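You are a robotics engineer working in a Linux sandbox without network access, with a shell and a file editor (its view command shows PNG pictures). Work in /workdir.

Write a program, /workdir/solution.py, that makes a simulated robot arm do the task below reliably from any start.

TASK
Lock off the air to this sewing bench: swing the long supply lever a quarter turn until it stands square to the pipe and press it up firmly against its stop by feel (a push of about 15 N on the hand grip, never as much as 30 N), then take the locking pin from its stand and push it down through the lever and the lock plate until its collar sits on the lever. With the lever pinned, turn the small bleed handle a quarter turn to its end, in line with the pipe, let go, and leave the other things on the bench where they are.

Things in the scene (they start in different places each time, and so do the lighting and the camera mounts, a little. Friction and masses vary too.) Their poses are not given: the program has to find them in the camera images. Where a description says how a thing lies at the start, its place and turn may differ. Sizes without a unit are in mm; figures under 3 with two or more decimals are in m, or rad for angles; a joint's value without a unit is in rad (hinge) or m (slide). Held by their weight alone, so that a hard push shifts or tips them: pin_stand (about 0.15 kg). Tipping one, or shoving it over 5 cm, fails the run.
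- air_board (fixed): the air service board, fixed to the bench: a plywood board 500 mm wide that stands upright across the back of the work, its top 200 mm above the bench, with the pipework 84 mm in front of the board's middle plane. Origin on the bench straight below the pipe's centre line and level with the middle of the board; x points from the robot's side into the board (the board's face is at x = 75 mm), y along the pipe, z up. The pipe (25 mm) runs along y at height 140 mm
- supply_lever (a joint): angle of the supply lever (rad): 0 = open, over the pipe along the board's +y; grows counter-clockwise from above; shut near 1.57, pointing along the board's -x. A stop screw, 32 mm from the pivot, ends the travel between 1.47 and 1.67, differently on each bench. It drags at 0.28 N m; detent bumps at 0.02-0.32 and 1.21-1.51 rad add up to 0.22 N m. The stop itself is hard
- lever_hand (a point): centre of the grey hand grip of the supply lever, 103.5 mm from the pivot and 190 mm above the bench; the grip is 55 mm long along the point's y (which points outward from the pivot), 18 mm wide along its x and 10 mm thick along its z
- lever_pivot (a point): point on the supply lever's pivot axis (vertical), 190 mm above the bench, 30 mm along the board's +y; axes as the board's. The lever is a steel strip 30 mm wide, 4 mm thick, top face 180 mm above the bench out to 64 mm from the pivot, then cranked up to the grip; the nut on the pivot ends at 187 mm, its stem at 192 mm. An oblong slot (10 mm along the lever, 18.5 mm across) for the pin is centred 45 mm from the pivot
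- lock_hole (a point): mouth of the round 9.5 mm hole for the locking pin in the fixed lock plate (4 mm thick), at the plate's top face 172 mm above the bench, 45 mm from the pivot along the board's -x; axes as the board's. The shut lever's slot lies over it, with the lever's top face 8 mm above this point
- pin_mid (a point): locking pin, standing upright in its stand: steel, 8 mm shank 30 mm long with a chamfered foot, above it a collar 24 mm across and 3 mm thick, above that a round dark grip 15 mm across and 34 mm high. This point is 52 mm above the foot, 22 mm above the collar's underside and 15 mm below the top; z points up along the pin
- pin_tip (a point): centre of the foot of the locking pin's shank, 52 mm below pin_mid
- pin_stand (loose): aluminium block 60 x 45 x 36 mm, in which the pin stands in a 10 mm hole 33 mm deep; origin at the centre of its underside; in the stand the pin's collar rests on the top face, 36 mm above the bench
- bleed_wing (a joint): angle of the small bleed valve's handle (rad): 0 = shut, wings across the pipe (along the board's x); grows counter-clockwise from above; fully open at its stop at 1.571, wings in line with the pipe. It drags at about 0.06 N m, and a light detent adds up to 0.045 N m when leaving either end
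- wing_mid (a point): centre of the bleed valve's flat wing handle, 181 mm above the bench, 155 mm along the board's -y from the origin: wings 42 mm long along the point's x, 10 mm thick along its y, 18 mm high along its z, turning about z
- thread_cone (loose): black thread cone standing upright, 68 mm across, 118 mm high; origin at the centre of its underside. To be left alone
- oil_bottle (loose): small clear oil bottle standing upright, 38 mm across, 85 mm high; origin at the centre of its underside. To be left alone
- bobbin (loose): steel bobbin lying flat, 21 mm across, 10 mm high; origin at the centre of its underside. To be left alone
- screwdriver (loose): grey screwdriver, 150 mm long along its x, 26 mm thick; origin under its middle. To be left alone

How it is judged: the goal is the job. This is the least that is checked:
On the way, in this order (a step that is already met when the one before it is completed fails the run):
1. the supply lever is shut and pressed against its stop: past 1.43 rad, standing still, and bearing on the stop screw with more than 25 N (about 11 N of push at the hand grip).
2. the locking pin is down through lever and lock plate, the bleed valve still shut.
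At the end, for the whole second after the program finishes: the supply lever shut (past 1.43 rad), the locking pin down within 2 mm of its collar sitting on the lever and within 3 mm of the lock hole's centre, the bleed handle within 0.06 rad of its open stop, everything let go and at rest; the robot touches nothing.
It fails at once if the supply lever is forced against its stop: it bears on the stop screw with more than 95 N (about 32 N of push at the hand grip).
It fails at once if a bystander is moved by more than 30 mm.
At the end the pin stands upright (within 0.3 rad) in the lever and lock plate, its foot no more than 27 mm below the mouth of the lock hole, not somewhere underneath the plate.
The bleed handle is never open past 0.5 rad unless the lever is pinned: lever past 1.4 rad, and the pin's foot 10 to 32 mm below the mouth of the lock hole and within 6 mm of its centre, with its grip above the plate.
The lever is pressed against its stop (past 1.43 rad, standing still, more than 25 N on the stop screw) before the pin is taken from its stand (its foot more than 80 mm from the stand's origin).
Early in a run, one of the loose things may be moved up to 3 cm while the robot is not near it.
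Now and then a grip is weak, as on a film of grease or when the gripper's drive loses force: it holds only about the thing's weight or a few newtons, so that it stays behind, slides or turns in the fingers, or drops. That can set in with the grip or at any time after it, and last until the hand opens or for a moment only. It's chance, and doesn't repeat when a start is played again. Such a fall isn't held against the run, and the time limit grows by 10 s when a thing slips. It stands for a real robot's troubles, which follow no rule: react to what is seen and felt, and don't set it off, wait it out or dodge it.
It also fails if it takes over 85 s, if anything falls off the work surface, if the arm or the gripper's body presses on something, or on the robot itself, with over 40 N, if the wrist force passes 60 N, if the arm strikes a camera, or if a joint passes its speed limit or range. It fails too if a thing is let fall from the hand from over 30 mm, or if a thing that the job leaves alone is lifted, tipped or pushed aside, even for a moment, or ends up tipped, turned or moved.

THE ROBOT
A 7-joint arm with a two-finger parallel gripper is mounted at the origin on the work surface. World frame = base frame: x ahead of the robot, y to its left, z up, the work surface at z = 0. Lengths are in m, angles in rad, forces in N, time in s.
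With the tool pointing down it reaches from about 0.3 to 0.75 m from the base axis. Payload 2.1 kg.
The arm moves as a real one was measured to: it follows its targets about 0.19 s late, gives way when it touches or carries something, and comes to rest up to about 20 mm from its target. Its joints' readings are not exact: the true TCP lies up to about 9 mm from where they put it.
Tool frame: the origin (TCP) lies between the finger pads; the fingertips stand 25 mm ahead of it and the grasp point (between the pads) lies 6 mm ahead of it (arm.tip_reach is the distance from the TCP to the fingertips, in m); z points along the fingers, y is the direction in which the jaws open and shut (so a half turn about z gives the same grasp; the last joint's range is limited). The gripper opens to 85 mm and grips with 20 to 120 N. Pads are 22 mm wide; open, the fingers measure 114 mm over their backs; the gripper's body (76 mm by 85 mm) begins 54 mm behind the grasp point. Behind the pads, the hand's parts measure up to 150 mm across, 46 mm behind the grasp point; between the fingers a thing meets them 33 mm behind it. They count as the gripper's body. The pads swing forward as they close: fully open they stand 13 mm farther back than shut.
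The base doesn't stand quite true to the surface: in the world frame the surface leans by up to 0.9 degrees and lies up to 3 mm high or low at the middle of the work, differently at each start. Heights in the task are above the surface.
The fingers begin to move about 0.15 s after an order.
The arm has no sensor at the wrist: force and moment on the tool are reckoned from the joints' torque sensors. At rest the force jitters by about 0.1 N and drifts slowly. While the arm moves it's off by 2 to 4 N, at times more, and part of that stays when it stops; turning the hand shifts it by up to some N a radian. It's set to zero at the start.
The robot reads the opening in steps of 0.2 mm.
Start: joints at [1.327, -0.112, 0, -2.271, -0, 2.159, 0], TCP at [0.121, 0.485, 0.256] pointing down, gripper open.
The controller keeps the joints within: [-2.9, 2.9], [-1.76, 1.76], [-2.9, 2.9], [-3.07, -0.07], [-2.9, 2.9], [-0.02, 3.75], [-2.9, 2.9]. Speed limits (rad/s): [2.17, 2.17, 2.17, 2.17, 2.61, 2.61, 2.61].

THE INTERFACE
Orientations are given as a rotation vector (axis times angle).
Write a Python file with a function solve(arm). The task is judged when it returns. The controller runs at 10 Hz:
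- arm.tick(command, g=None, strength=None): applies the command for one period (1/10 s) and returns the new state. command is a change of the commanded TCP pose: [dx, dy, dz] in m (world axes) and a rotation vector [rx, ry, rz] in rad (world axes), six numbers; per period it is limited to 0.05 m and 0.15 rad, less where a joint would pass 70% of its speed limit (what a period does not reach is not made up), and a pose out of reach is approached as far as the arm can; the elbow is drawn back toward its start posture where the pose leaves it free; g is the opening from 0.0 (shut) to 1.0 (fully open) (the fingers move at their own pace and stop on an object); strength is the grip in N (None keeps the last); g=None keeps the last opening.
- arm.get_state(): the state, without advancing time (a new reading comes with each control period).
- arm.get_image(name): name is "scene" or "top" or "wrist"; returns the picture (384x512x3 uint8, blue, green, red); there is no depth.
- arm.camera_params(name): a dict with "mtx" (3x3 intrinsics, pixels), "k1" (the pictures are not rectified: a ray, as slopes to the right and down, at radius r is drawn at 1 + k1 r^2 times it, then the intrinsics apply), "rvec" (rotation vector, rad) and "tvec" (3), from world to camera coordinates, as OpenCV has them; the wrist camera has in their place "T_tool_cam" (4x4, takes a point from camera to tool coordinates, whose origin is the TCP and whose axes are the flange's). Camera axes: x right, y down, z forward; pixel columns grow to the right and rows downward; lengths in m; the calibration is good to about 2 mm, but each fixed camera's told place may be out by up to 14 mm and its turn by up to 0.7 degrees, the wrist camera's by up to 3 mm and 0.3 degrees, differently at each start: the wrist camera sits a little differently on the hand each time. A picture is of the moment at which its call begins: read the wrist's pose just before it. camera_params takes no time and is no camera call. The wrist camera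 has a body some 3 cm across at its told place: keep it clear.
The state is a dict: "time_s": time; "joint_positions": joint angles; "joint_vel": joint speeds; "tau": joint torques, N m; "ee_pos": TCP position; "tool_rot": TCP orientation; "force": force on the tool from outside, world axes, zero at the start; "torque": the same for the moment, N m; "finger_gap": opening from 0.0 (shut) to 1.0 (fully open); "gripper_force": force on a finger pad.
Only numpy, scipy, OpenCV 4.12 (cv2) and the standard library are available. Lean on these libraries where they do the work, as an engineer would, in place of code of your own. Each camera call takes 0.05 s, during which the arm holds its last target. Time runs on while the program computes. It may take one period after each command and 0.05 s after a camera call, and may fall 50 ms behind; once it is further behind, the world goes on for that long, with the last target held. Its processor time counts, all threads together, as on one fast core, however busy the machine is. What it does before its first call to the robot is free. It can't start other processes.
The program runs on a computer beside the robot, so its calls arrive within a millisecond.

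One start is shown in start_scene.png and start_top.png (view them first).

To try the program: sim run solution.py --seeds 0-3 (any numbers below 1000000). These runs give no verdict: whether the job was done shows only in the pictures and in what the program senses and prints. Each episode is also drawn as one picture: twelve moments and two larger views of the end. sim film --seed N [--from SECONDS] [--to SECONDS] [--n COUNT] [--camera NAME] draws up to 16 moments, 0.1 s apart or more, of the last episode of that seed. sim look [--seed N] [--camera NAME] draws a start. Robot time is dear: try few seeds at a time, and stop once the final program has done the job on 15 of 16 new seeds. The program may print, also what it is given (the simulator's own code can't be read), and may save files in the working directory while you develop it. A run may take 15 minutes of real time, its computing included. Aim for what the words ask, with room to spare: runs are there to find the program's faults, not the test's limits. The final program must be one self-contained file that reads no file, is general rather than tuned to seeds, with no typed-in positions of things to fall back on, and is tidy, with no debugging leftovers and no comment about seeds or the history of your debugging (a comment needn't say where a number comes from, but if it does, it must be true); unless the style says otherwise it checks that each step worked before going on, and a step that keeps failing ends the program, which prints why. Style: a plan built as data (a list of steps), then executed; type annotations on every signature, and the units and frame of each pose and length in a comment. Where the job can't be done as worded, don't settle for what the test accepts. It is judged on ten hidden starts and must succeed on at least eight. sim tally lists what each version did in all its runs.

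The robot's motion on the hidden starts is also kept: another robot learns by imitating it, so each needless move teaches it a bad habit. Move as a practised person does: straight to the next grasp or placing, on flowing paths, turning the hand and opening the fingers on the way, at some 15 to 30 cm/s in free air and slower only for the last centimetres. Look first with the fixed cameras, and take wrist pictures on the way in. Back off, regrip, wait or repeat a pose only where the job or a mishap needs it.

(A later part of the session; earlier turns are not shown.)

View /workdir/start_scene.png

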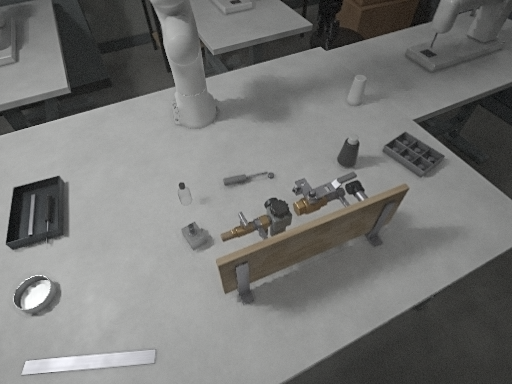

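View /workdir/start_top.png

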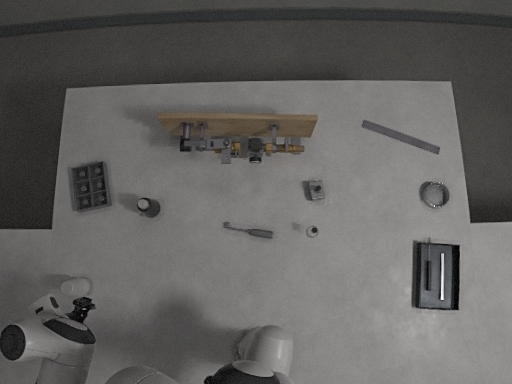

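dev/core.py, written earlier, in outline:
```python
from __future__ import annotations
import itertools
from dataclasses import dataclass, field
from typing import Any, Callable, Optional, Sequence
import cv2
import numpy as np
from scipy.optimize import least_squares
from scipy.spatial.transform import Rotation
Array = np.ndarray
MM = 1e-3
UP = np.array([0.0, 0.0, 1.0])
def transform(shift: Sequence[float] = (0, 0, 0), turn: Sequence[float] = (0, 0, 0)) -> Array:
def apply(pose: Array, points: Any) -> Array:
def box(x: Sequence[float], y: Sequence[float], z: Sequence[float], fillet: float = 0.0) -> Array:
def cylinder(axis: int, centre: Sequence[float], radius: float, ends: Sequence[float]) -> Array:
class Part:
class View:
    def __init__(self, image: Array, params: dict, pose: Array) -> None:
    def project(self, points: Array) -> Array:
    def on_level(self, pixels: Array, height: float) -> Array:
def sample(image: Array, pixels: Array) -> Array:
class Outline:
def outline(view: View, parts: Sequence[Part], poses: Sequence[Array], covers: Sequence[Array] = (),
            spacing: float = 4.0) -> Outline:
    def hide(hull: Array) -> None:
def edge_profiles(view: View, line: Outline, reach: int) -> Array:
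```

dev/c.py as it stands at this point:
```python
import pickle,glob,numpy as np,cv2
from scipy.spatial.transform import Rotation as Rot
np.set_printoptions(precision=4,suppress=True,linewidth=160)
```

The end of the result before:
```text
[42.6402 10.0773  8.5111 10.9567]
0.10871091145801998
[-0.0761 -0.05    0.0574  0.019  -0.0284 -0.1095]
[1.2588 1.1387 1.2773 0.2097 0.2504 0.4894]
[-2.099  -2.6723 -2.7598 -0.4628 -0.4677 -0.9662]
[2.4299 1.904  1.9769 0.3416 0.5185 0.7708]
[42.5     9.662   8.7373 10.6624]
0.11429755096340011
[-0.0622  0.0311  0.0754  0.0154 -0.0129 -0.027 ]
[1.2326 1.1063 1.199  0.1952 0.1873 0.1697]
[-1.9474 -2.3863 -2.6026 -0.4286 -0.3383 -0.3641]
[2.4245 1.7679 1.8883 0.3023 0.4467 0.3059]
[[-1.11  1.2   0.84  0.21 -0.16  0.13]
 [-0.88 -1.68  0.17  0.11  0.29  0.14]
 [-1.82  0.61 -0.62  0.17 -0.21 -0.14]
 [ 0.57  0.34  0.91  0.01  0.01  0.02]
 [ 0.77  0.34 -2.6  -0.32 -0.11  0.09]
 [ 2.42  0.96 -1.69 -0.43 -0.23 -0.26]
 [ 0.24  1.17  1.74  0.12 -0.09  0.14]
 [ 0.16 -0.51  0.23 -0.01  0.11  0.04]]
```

```bash
cd /workdir/dev; cat >> core.py <<'E'


@dataclass
class Thing:
    """A modelled thing and the running estimate of where it is."""
    parts: Sequence[Part]
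    place: Callable[[Array], list[Array]]  # state -> pose of each body in the parent frame
    state: Array                           # x, y, z (m, parent frame), then angles (rad)
    spread: Array                          # standard deviation of each state value

    def search(self, view: View, covers: Sequence[Array], steps: Sequence[Array]) -> float:
        """Shift to the best of a grid of x, y, z steps (m); returns its mean edge strength (0..1)."""
        poses = self.place(self.state)
        line = outline(view, self.parts, poses, covers, spacing=8.0)
        if len(line.points) < 8:
            return 0.0
        world = placed(line, poses)
        smooth = cv2.GaussianBlur(view.channels, (0, 0), 1.3)
        slopes = np.dstack([cv2.Sobel(smooth, cv2.CV_32F, 1, 0), cv2.Sobel(smooth, cv2.CV_32F, 0, 1)]) / 8
        shifts = np.stack(np.meshgrid(*steps), -1).reshape(-1, 3).astype(np.float32)
        motion = np.array([view.project(world + MM * axis) - line.pixels for axis in np.eye(3)]) / MM
        pixels = (shifts @ motion.reshape(3, -1).astype(np.float32)).reshape(len(shifts), -1, 2)
        found = sample(slopes, pixels + line.pixels.astype(np.float32))
        nx, ny = line.normals.T.astype(np.float32)
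        across = np.abs(found[..., 0] * nx + found[..., 2] * ny) + np.abs(found[..., 1] * nx + found[..., 3] * ny)
        along = np.abs(found[..., 2] * nx - found[..., 0] * ny)
        scores = np.clip((across - along) / 0.025, 0, 1) @ line.weights / line.weights.sum()
        self.state = self.state + np.r_[shifts[scores.argmax()], np.zeros(len(self.state) - 3)]
        return float(scores.max())

    def fit(self, view: View, covers: Sequence[Array], reaches: Sequence[int]) -> Match:
        """Fit the outline to the picture's edges, searching ever closer (px); the estimate is not changed."""
        state = self.state
        for reach in reaches:
            poses = self.place(state)
            line = outline(view, self.parts, poses, covers)
            if len(line.points) < 8:
                return Match(self.state, self.spread, np.zeros(0, int), np.zeros(0, bool))
            offsets, clarity = nearest_edges(view, line, reach)
            motion = np.stack([((view.project(placed(line, self.place(state + step))) - line.pixels)
                                * line.normals).sum(1) / 1e-5 for step in 1e-5 * np.eye(len(state))], axis=1)
            motion, change = motion * self.spread, (state - self.state) / self.spread
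            offsets, misses = offsets + motion @ change, offsets
            for _ in range(5):
                weights = line.weights * clarity / (1 + (misses / (0.3 * reach)) ** 2) ** 2 / EDGE_NOISE ** 2
                information = motion.T @ (motion * weights[:, None]) + np.eye(len(state))
                change = np.linalg.solve(information, motion.T @ (weights * offsets))
                misses = offsets - motion @ change
            state = self.state + change * self.spread
        spread = self.spread * np.sqrt(np.diag(np.linalg.inv(information)))
        return Match(state, spread, line.parts, (np.abs(misses) < 1.2) & (clarity > 0.3))


EDGE_NOISE = 1.5


@dataclass
class Match:
    """The result of fitting a thing to one picture."""
    state: Array
    spread: Array
    parts: Array  # part number of each outline point
    hits: Array   # whether an edge was found at it

    def share(self, *parts: int) -> float:
        """Share of the outline (of the given parts, or of all) that lies on edges."""
        hits = self.hits[np.isin(self.parts, parts)] if parts else self.hits
        return float(hits.mean()) if len(hits) >= 8 else 0.0


def placed(line: Outline, poses: Sequence[Array]) -> Array:
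    """World places (m) of an outline's points for the given body poses."""
    each = np.array(poses)[line.bodies]
    return np.einsum("nij,nj->ni", each[:, :3, :3], line.points) + each[:, :3, 3]


def finger_covers(tool: Array, gap: float) -> list[Array]:
    """World point clouds (m) that enclose the fingers, for a tool pose and a gap (m)."""
    half, tip = gap / 2 / MM, 25 - 13 * (gap / 0.085) ** 2.5
    finger = [box((-11, 11), (half - 1, half + 15), (tip - 40, tip)),
              np.vstack([box((-15, 15), (half, half + 34), (tip - 45, tip - 36)),
                         box((-21, 21), (half * 0.5 - 2, 70), (-60, -50))])]
    return [apply(tool, cloud * [1, side, 1]) for cloud in finger for side in (1, -1)]


def place_board(state: Array) -> list[Array]:
    """Poses of board, lever and wing from x, y, z, lean x, lean y, yaw, lever angle, wing angle."""
    board = transform(state[:3], (state[3], state[4], 0)) @ transform(turn=state[5] * UP)
    return [board, board @ transform((0, 0.030, 0), state[6] * UP), board @ transform((0, -0.155, 0), state[7] * UP)]
E
cat > model.py <<'E'
from core import *
def hexy(r,ends,zc=140):
    a=np.arange(6)*np.pi/3
    return np.array([[r*np.cos(t),e,zc+r*np.sin(t)] for t in a for e in ends])*MM
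# name, builder, params, free mask, body, solid
SPEC=[
('grip',lambda p:box((-p[0],p[0]),(p[1],p[2]),(p[3],p[4]),3),[9,76,131,185,195],[1,1,1,0,0],1,True),
('stem',lambda p:cylinder(2,(0,0),p[0],(p[1],p[1])),[5.5,192],[1,0],1,True),
('nut',lambda p:cylinder(2,(0,0),p[0],(180,187)),[10],None,1,True),
('crank',lambda p:np.vstack([box((-15,15),(64,64),(176,180)),box((-p[0],p[0]),(p[1],p[1]),(188,192))]),[12,78],None,1,True),
('slot',lambda p:box((-p[0],p[0]),(p[1],p[2]),(180,180)),[9.25,40,50],[1,1,1],1,False),
('strip',lambda p:box((-p[0],p[0]),(p[1],p[2]),(176,180)),[15,4,64],[1,1,0],1,True),
('wing',lambda p:box((-p[0],p[0]),(-p[1],p[1]),(172,190),4),[21,5],[1,1],2,True),
('knob',lambda p:cylinder(2,(p[0],p[1]),p[2],(p[3],p[4])),[0,-62,20,165,186],[1,1,1,0,1],0,True),
('screw',lambda p:box((-42,-22),(-5,18),(168,184)),[],None,0,True),
('hole',lambda p:cylinder(2,(-45,30),p[0],(172,172)),[4.75],[1],0,False),
('plate',lambda p:box((p[0],p[1]),(30-p[2],30+p[2]),(168,172)),[-61,19,15],[1,1,1],0,True),
('gauge',lambda p:cylinder(0,(p[0],p[1]),p[2],(p[3],p[4])),[-62,140,20,-48,-34],[1,1,1,1,1],0,True),
('hex',lambda p:hexy(p[0],(p[1],p[2])),[20,-12,68],[1,1,1],0,True),
('elbow',lambda p:cylinder(1,(0,140),p[0],(p[1],p[2])),[17,140,175],[1,1,1],0,True),
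('nozzle',lambda p:cylinder(1,(0,140),p[0],(p[1],p[2])),[10,-215,-185],[1,1,0],0,True),
('pipe',lambda p:np.vstack([cylinder(1,(0,140),18,(-185,175))]),[],None,0,True),
('board',lambda p:box((75,93),(-250,250),(p[0],200)),[20],[1],0,True),
]
def parts(P=None):
    return [Part(b(P[n] if P else p),body,1. if fr is not None else 0.,sol) for n,b,p,fr,body,sol in SPEC]
def draw(v,th,cov,f=2,reach=2,st=None):
    line=outline(v,th.parts,th.place(th.state if st is None else st),cov)
    im=cv2.resize(v.image,None,fx=f,fy=f,interpolation=cv2.INTER_CUBIC)
    if len(line.points):
      o,c=nearest_edges(v,line,reach)
      for p,oo,cc in zip(line.pixels,o,c):
        cv2.circle(im,tuple(((p+.5)*f-.5).round().astype(int)),1,(0,255,0) if abs(oo)<1.2 and cc>.3 else (0,0,255),-1)
    return im
def mont(ims,n,fn):
    ims=ims+[ims[0]*0]*(-len(ims)%n);cv2.imwrite(fn,np.vstack([np.hstack(ims[r:r+n]) for r in range(0,len(ims),n)]))
E
cat > t10.py <<'E'
from c import *
from model import *
import time
ims=[];OBS=[]
for f,sh in zip(sorted(glob.glob('../data/p1_*')),([-.88,-1.68,.17],[-1.11,1.2,.84])):
    d=pickle.load(open(f,'rb'));o,yaw=d['board'];T=transform(np.array(sh)*MM)@np.array(d['wrist_p']['T_tool_cam'])
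    th=Thing(parts(),place_board,np.r_[o,0,0,0,yaw,.03,0],np.r_[.01,.01,.006,.008,.008,.02,.05,.05])
    for i in range(7,18):
        s,im,_=d['im'][i];tool=transform(s['ee_pos'],s['tool_rot']);t0=time.time();v=View(im,d['wrist_p'],tool@T);cov=finger_covers(tool,s['finger_gap']*.085)
        if i==7: g=np.arange(-.03,.031,.002);print(th.search(v,cov,(g,g,[-.008,0,.008])),time.time()-t0)
        t0=time.time();m=th.fit(v,cov,(6,3,2));th.state=m.state;th.spread=np.r_[.003,.003,.003,.004,.004,.005,.02,.02]
        print(i,m.state*1e3,round(m.share(),2),len(m.hits),round(time.time()-t0,3));OBS.append((v,cov,m.state))
        if i in(8,12,15,17):ims.append(draw(v,th,cov))
mont(ims,2,'/tmp/a.png');pickle.dump(OBS,open('obs.pkl','wb'))
E
OMP_NUM_THREADS=1 python3 t10.py
```

View /tmp/a.png

```text
0.5977427639244568 0.029490232467651367
7 [619.4011 -13.9324  -0.3437   0.0409  -1.6029 181.8617  41.2126  -0.    ] 0.4 146 0.011
8 [618.3724 -14.0304  -0.8299  -0.0716  -1.4734 181.3151  32.7059  -0.    ] 0.48 188 0.011
9 [617.7613 -12.7888  -0.0373  -0.6399  -1.7818 182.7847  30.6653  -0.    ] 0.49 169 0.012
10 [618.7449 -12.8598  -1.2634  -0.6574  -1.7027 182.7985  41.2907  -0.    ] 0.32 122 0.011
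11 [619.7063 -12.0228  -0.7038  -0.9168  -1.3687 182.6714  41.2907  -0.    ] 0.53 34 0.01
12 [618.9479 -10.807    1.112   -1.0375  -1.4696 183.1378  31.1308  -0.    ] 0.36 163 0.012
13 [619.2441 -10.8074   0.8263  -1.3509  -1.3872 184.0211  30.4623  -0.    ] 0.36 188 0.011
14 [619.4002 -10.7666   0.2482  -1.9991  -1.5199 184.9117  29.4565  -0.    ] 0.42 217 0.011
15 [618.1142 -12.0872  -0.2433  -1.8816  -1.7795 186.4612  29.3436  -0.    ] 0.53 278 0.012
16 [617.7247 -13.0343  -0.0168  -1.3642  -1.9091 185.6952  26.164    0.9074] 0.34 330 0.012
17 [618.4396 -13.1842  -0.2376  -1.187   -1.6761 184.5184  26.798    2.026 ] 0.32 284 0.012
0.6504497026908211 0.020619869232177734
7 [ 594.1448   69.2915    9.4344   -4.4256    1.3441 -202.1023   49.713    -0.    ] 0.67 243 0.012
8 [ 594.1723   68.2887    8.0415   -5.0903    1.3101 -199.2022   50.9632    0.    ] 0.69 261 0.012
9 [ 593.9027   69.1363    8.0476   -5.8112    0.8409 -199.1903   54.0371    0.    ] 0.61 237 0.011
10 [ 594.0187   69.5544    8.5086   -6.1469    1.1312 -199.5578   48.5484    0.    ] 0.43 159 0.011
11 [ 594.8778   70.5982    9.2313   -6.4897    1.3852 -200.0379   48.5484    0.    ] 0.57 70 0.011
12 [ 595.7746   69.9664    8.8585   -6.759     0.6153 -200.9791   59.3906    0.    ] 0.59 261 0.011
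13 [ 596.4424   69.7757    8.4278   -6.3485   -0.2735 -200.5393   60.7512    0.    ] 0.66 279 0.012
14 [ 596.5024   69.719     8.1487   -5.7636   -1.2458 -200.4908   60.1744    0.    ] 0.69 303 0.012
15 [ 596.0107   69.6145    6.9938   -5.5258   -2.2657 -198.7475   60.7224    0.    ] 0.71 328 0.012
16 [ 595.2707   69.2936    6.379    -8.1617   -2.9811 -188.705    65.1822    1.346 ] 0.58 350 0.012
17 [ 594.2003   69.0598    6.7481   -8.0046   -3.9324 -186.8043   65.1822   -7.284 ] 0.55 298 0.011
```

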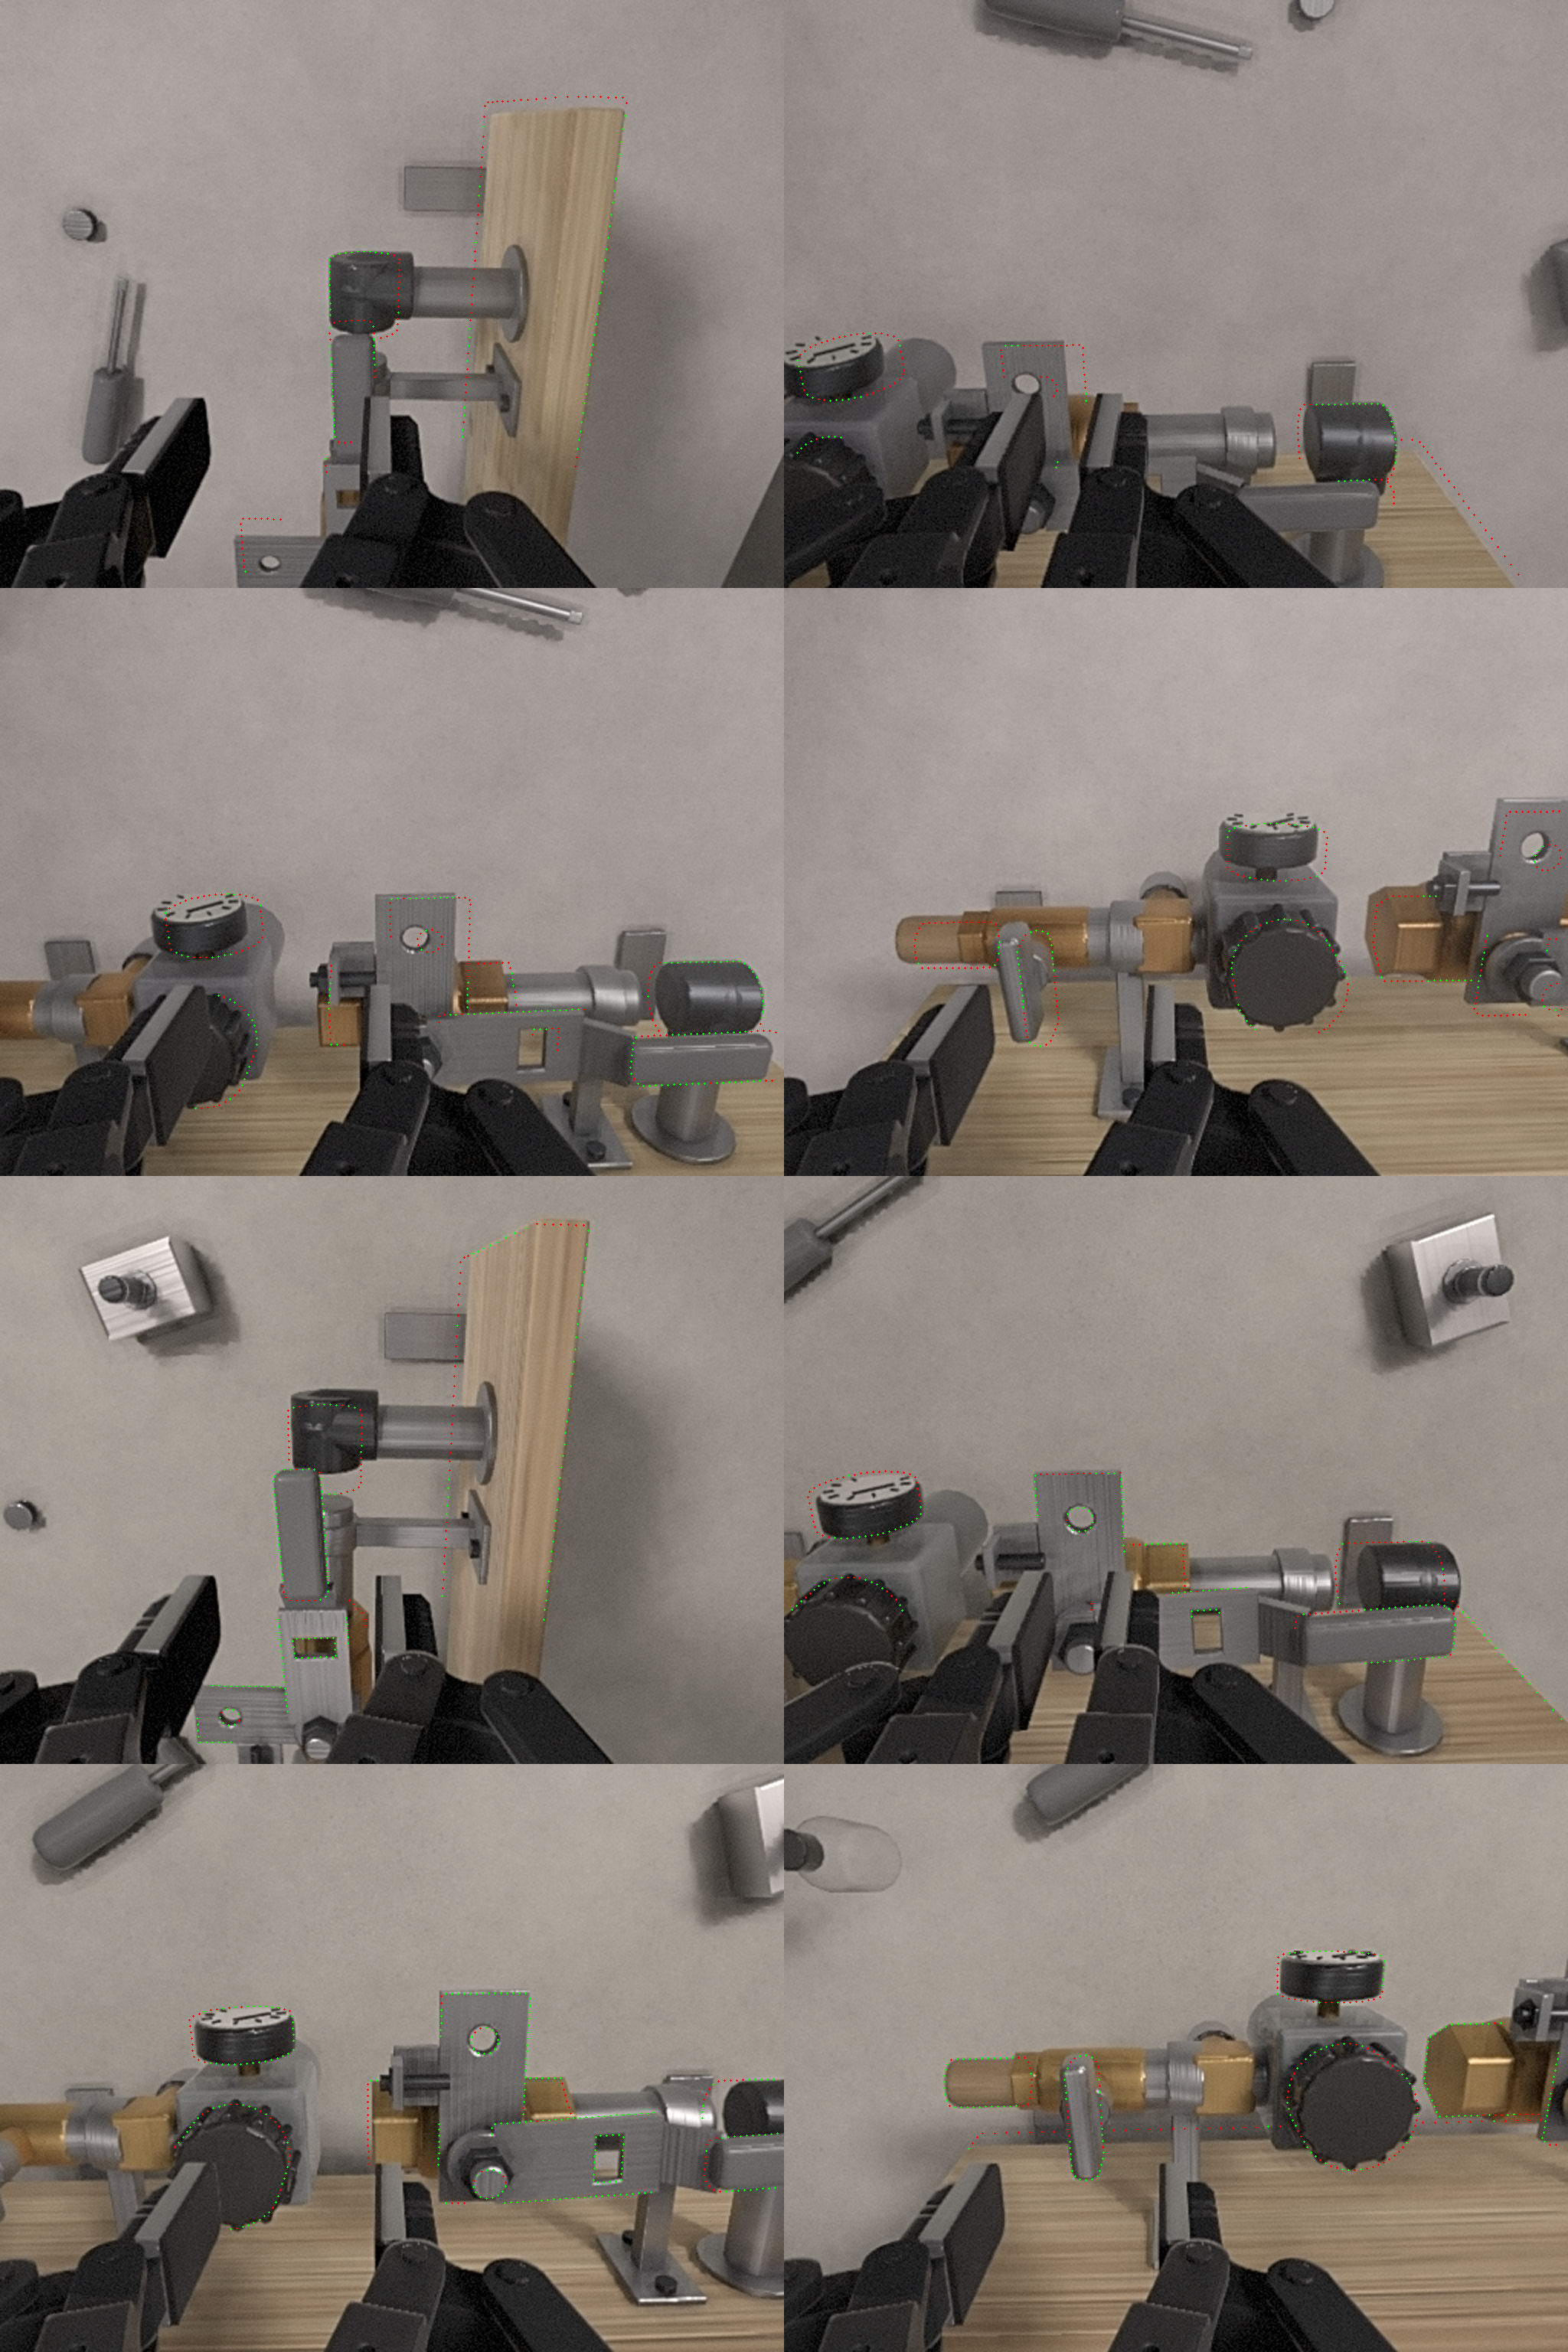

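```bash
cd /workdir/dev; sed -i "s/\[17,140,175\]/[17,148,182]/; s/(p\[0\],200)),\[20\]/(p[0],200)),[40]/; s/\[-62,140,20,-48,-34\]/[-61,140,19,-48,-34]/" model.py
cat > bundle.py <<'E'
from c import *
from model import *
import sys
def bundle(OBS,P,reaches=(8,6,5,4,3,3,2,2,2,2)):
    idx=[(k,n,j) for k,(n,b,p,fr,_,_) in enumerate(SPEC) if fr for j in range(len(fr)) if fr[j]]
    S=[o[2].copy() for o in OBS];S0=[s.copy() for s in S];sp=np.r_[.01,.01,.004,.005,.005,.01,.05,.05]
    for reach in reaches:
        H=np.eye(len(idx))/5**2;g=np.zeros(len(idx));pa=parts(P);hit={};loc=[]
        for (v,cov,_),s,s0 in zip(OBS,S,S0):
            poses=place_board(s);line=outline(v,pa,poses,cov)
            if len(line.points)<20: loc.append(None);continue
            off,cl=nearest_edges(v,line,reach)
            A=np.stack([((v.project(placed(line,place_board(s+st)))-line.pixels)*line.normals).sum(1)/1e-5 for st in 1e-5*np.eye(8)],1)*sp
            B=np.zeros((len(off),len(idx)))
            for c,(k,n,j) in enumerate(idx):
                m=line.parts==k
                if not m.any():continue
                p=list(P[n]);p[j]+=.05;T=poses[SPEC[k][4]]
                sup=lambda cl_:(v.project(apply(T,cl_))@line.normals[m].T).max(0)
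                B[m,c]=(sup(SPEC[k][1](p))-sup(pa[k].cloud))/.05
            w=cl/(1+(off/(.5*reach))**2)**2
            Haa=A.T@(A*w[:,None])+np.eye(8)*2;Hab=A.T@(B*w[:,None]);ga=A.T@(w*off)-2*(s-s0)/sp;Hi=np.linalg.inv(Haa)
            H+=B.T@(B*w[:,None])-Hab.T@Hi@Hab;g+=B.T@(w*off)-Hab.T@Hi@ga;loc.append((Hi,Hab,ga))
            for k in set(line.parts):hit.setdefault(SPEC[k][0],[]).append(((abs(off)<1.2)&(cl>.3))[line.parts==k])
        d=np.linalg.solve(H,g)
        for c,(k,n,j) in enumerate(idx):P[n][j]+=d[c]
        for s,l in zip(S,loc):
            if l:s+=l[0]@(l[2]-l[1]@d)*sp
    for n in P:print(n,np.round(P[n],2),np.concatenate(hit[n]).mean().round(2) if n in hit else '')
    return S
if __name__=='__main__':
    OBS=pickle.load(open('obs.pkl','rb'))
    for i,o in enumerate(OBS):
        o[2][:]=np.array([618,-20.5,0,0,0,184,35,0] if i<11 else [595,69.5,8,-5,0,-200,58,0])*1e-3
    P={s[0]:list(map(float,s[2])) for s in SPEC}
    S=bundle(OBS,P);print(np.array(S)*1e3)
    mont([draw(OBS[i][0],Thing(parts(P),place_board,S[i],None),OBS[i][1]) for i in(1,5,8,10,12,16,19,21)],2,'/tmp/a.png')
E
OMP_NUM_THREADS=1 python3 bundle.py
```

View /tmp/a.png

```text
grip [  8.72  77.71 131.44 185.   195.  ] 0.91
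stem [  6.31 192.  ] 0.76
nut [10.] 
crank [12. 78.] 
slot [ 9.32 40.02 50.21] 0.97
strip [14.97  4.48 64.  ] 0.91
wing [21.88  5.11] 0.79
knob [ -1.29 -61.45  20.81 165.   184.24] 0.66
screw [] 
hole [4.86] 0.88
plate [-62.16  17.78  15.05] 0.95
gauge [-60.3  141.4   19.18 -47.12 -35.33] 0.82
hex [ 20.33 -10.29  70.1 ] 0.83
elbow [ 15.86 149.65 182.03] 0.84
nozzle [  10.18 -215.38 -185.  ] 0.82
pipe [] 
board [41.29] 0.8
[[ 619.4773  -19.8603    2.112    -0.7628   -1.3498  183.6441   18.8195    0.    ]
 [ 618.5492  -20.2046    2.6942   -2.6158   -5.0624  179.7986   17.7763    0.    ]
 [ 618.1784  -19.1593    1.9033   -1.4802   -2.6278  182.8909   20.9122   -0.    ]
 [ 619.0805  -19.6924    2.8064   -3.2854    4.4187  186.7836   28.2005   -0.    ]
 [ 621.1232  -17.6941   -0.0901   -0.239     0.2951  184.1425   35.        0.    ]
 [ 618.8445  -18.9983    2.3385   -7.3182   -0.9599  180.9382   26.1228   -0.    ]
 [ 618.6126  -19.8285    3.3122  -11.0743   -1.8467  179.344    26.075     0.    ]
 [ 618.3827  -20.0892    3.6445  -12.3189   -2.1607  178.8897   27.9956    0.    ]
 [ 617.6402  -20.3005    1.5749  -13.7344   -0.9833  183.1625   19.4572   -0.    ]
 [ 616.0757  -20.8563    2.0036  -12.1885   -2.7599  185.8131   28.3466   63.5898]
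 [ 614.8013  -20.6878    1.6716   -6.4319   -0.7795  187.9033   33.5294   42.3213]
 [ 596.6229   68.0631    9.5387   -9.7357   -8.3829 -198.5589   52.1205    0.    ]
 [ 597.1472   67.9605    9.2229   -9.3405  -11.7871 -196.0993   51.0463   -0.    ]
 [ 595.8961   69.0734    8.2321   -5.7653   -9.6781 -197.0011   52.0734   -0.    ]
 [ 596.2115   69.8598    9.6727   -6.1533   -0.1421 -199.4462   55.1578    0.    ]
 [ 596.577    70.7147    8.7924   -4.9734   -0.6299 -199.2231   58.        0.    ]
 [ 597.374    70.1342    7.8469   -5.433    -3.6374 -196.8564   58.2181   -0.    ]
 [ 597.4865   69.7058    7.8229   -6.2489   -4.0852 -197.3462   58.2285   -0.    ]
 [ 597.5552   69.4016    7.7411   -7.1558   -4.4542 -196.8481   58.6553   -0.    ]
 [ 596.7897   69.0825    6.8032   -8.2425   -3.5157 -191.9397   56.8527   -0.    ]
 [ 595.5158   68.7489    5.1403   -6.6901   -2.2426 -187.4076   53.2108   43.4266]
 [ 594.8292   68.85      3.7035   -4.2634   -1.7058 -186.1882   58.      -14.7124]]
```

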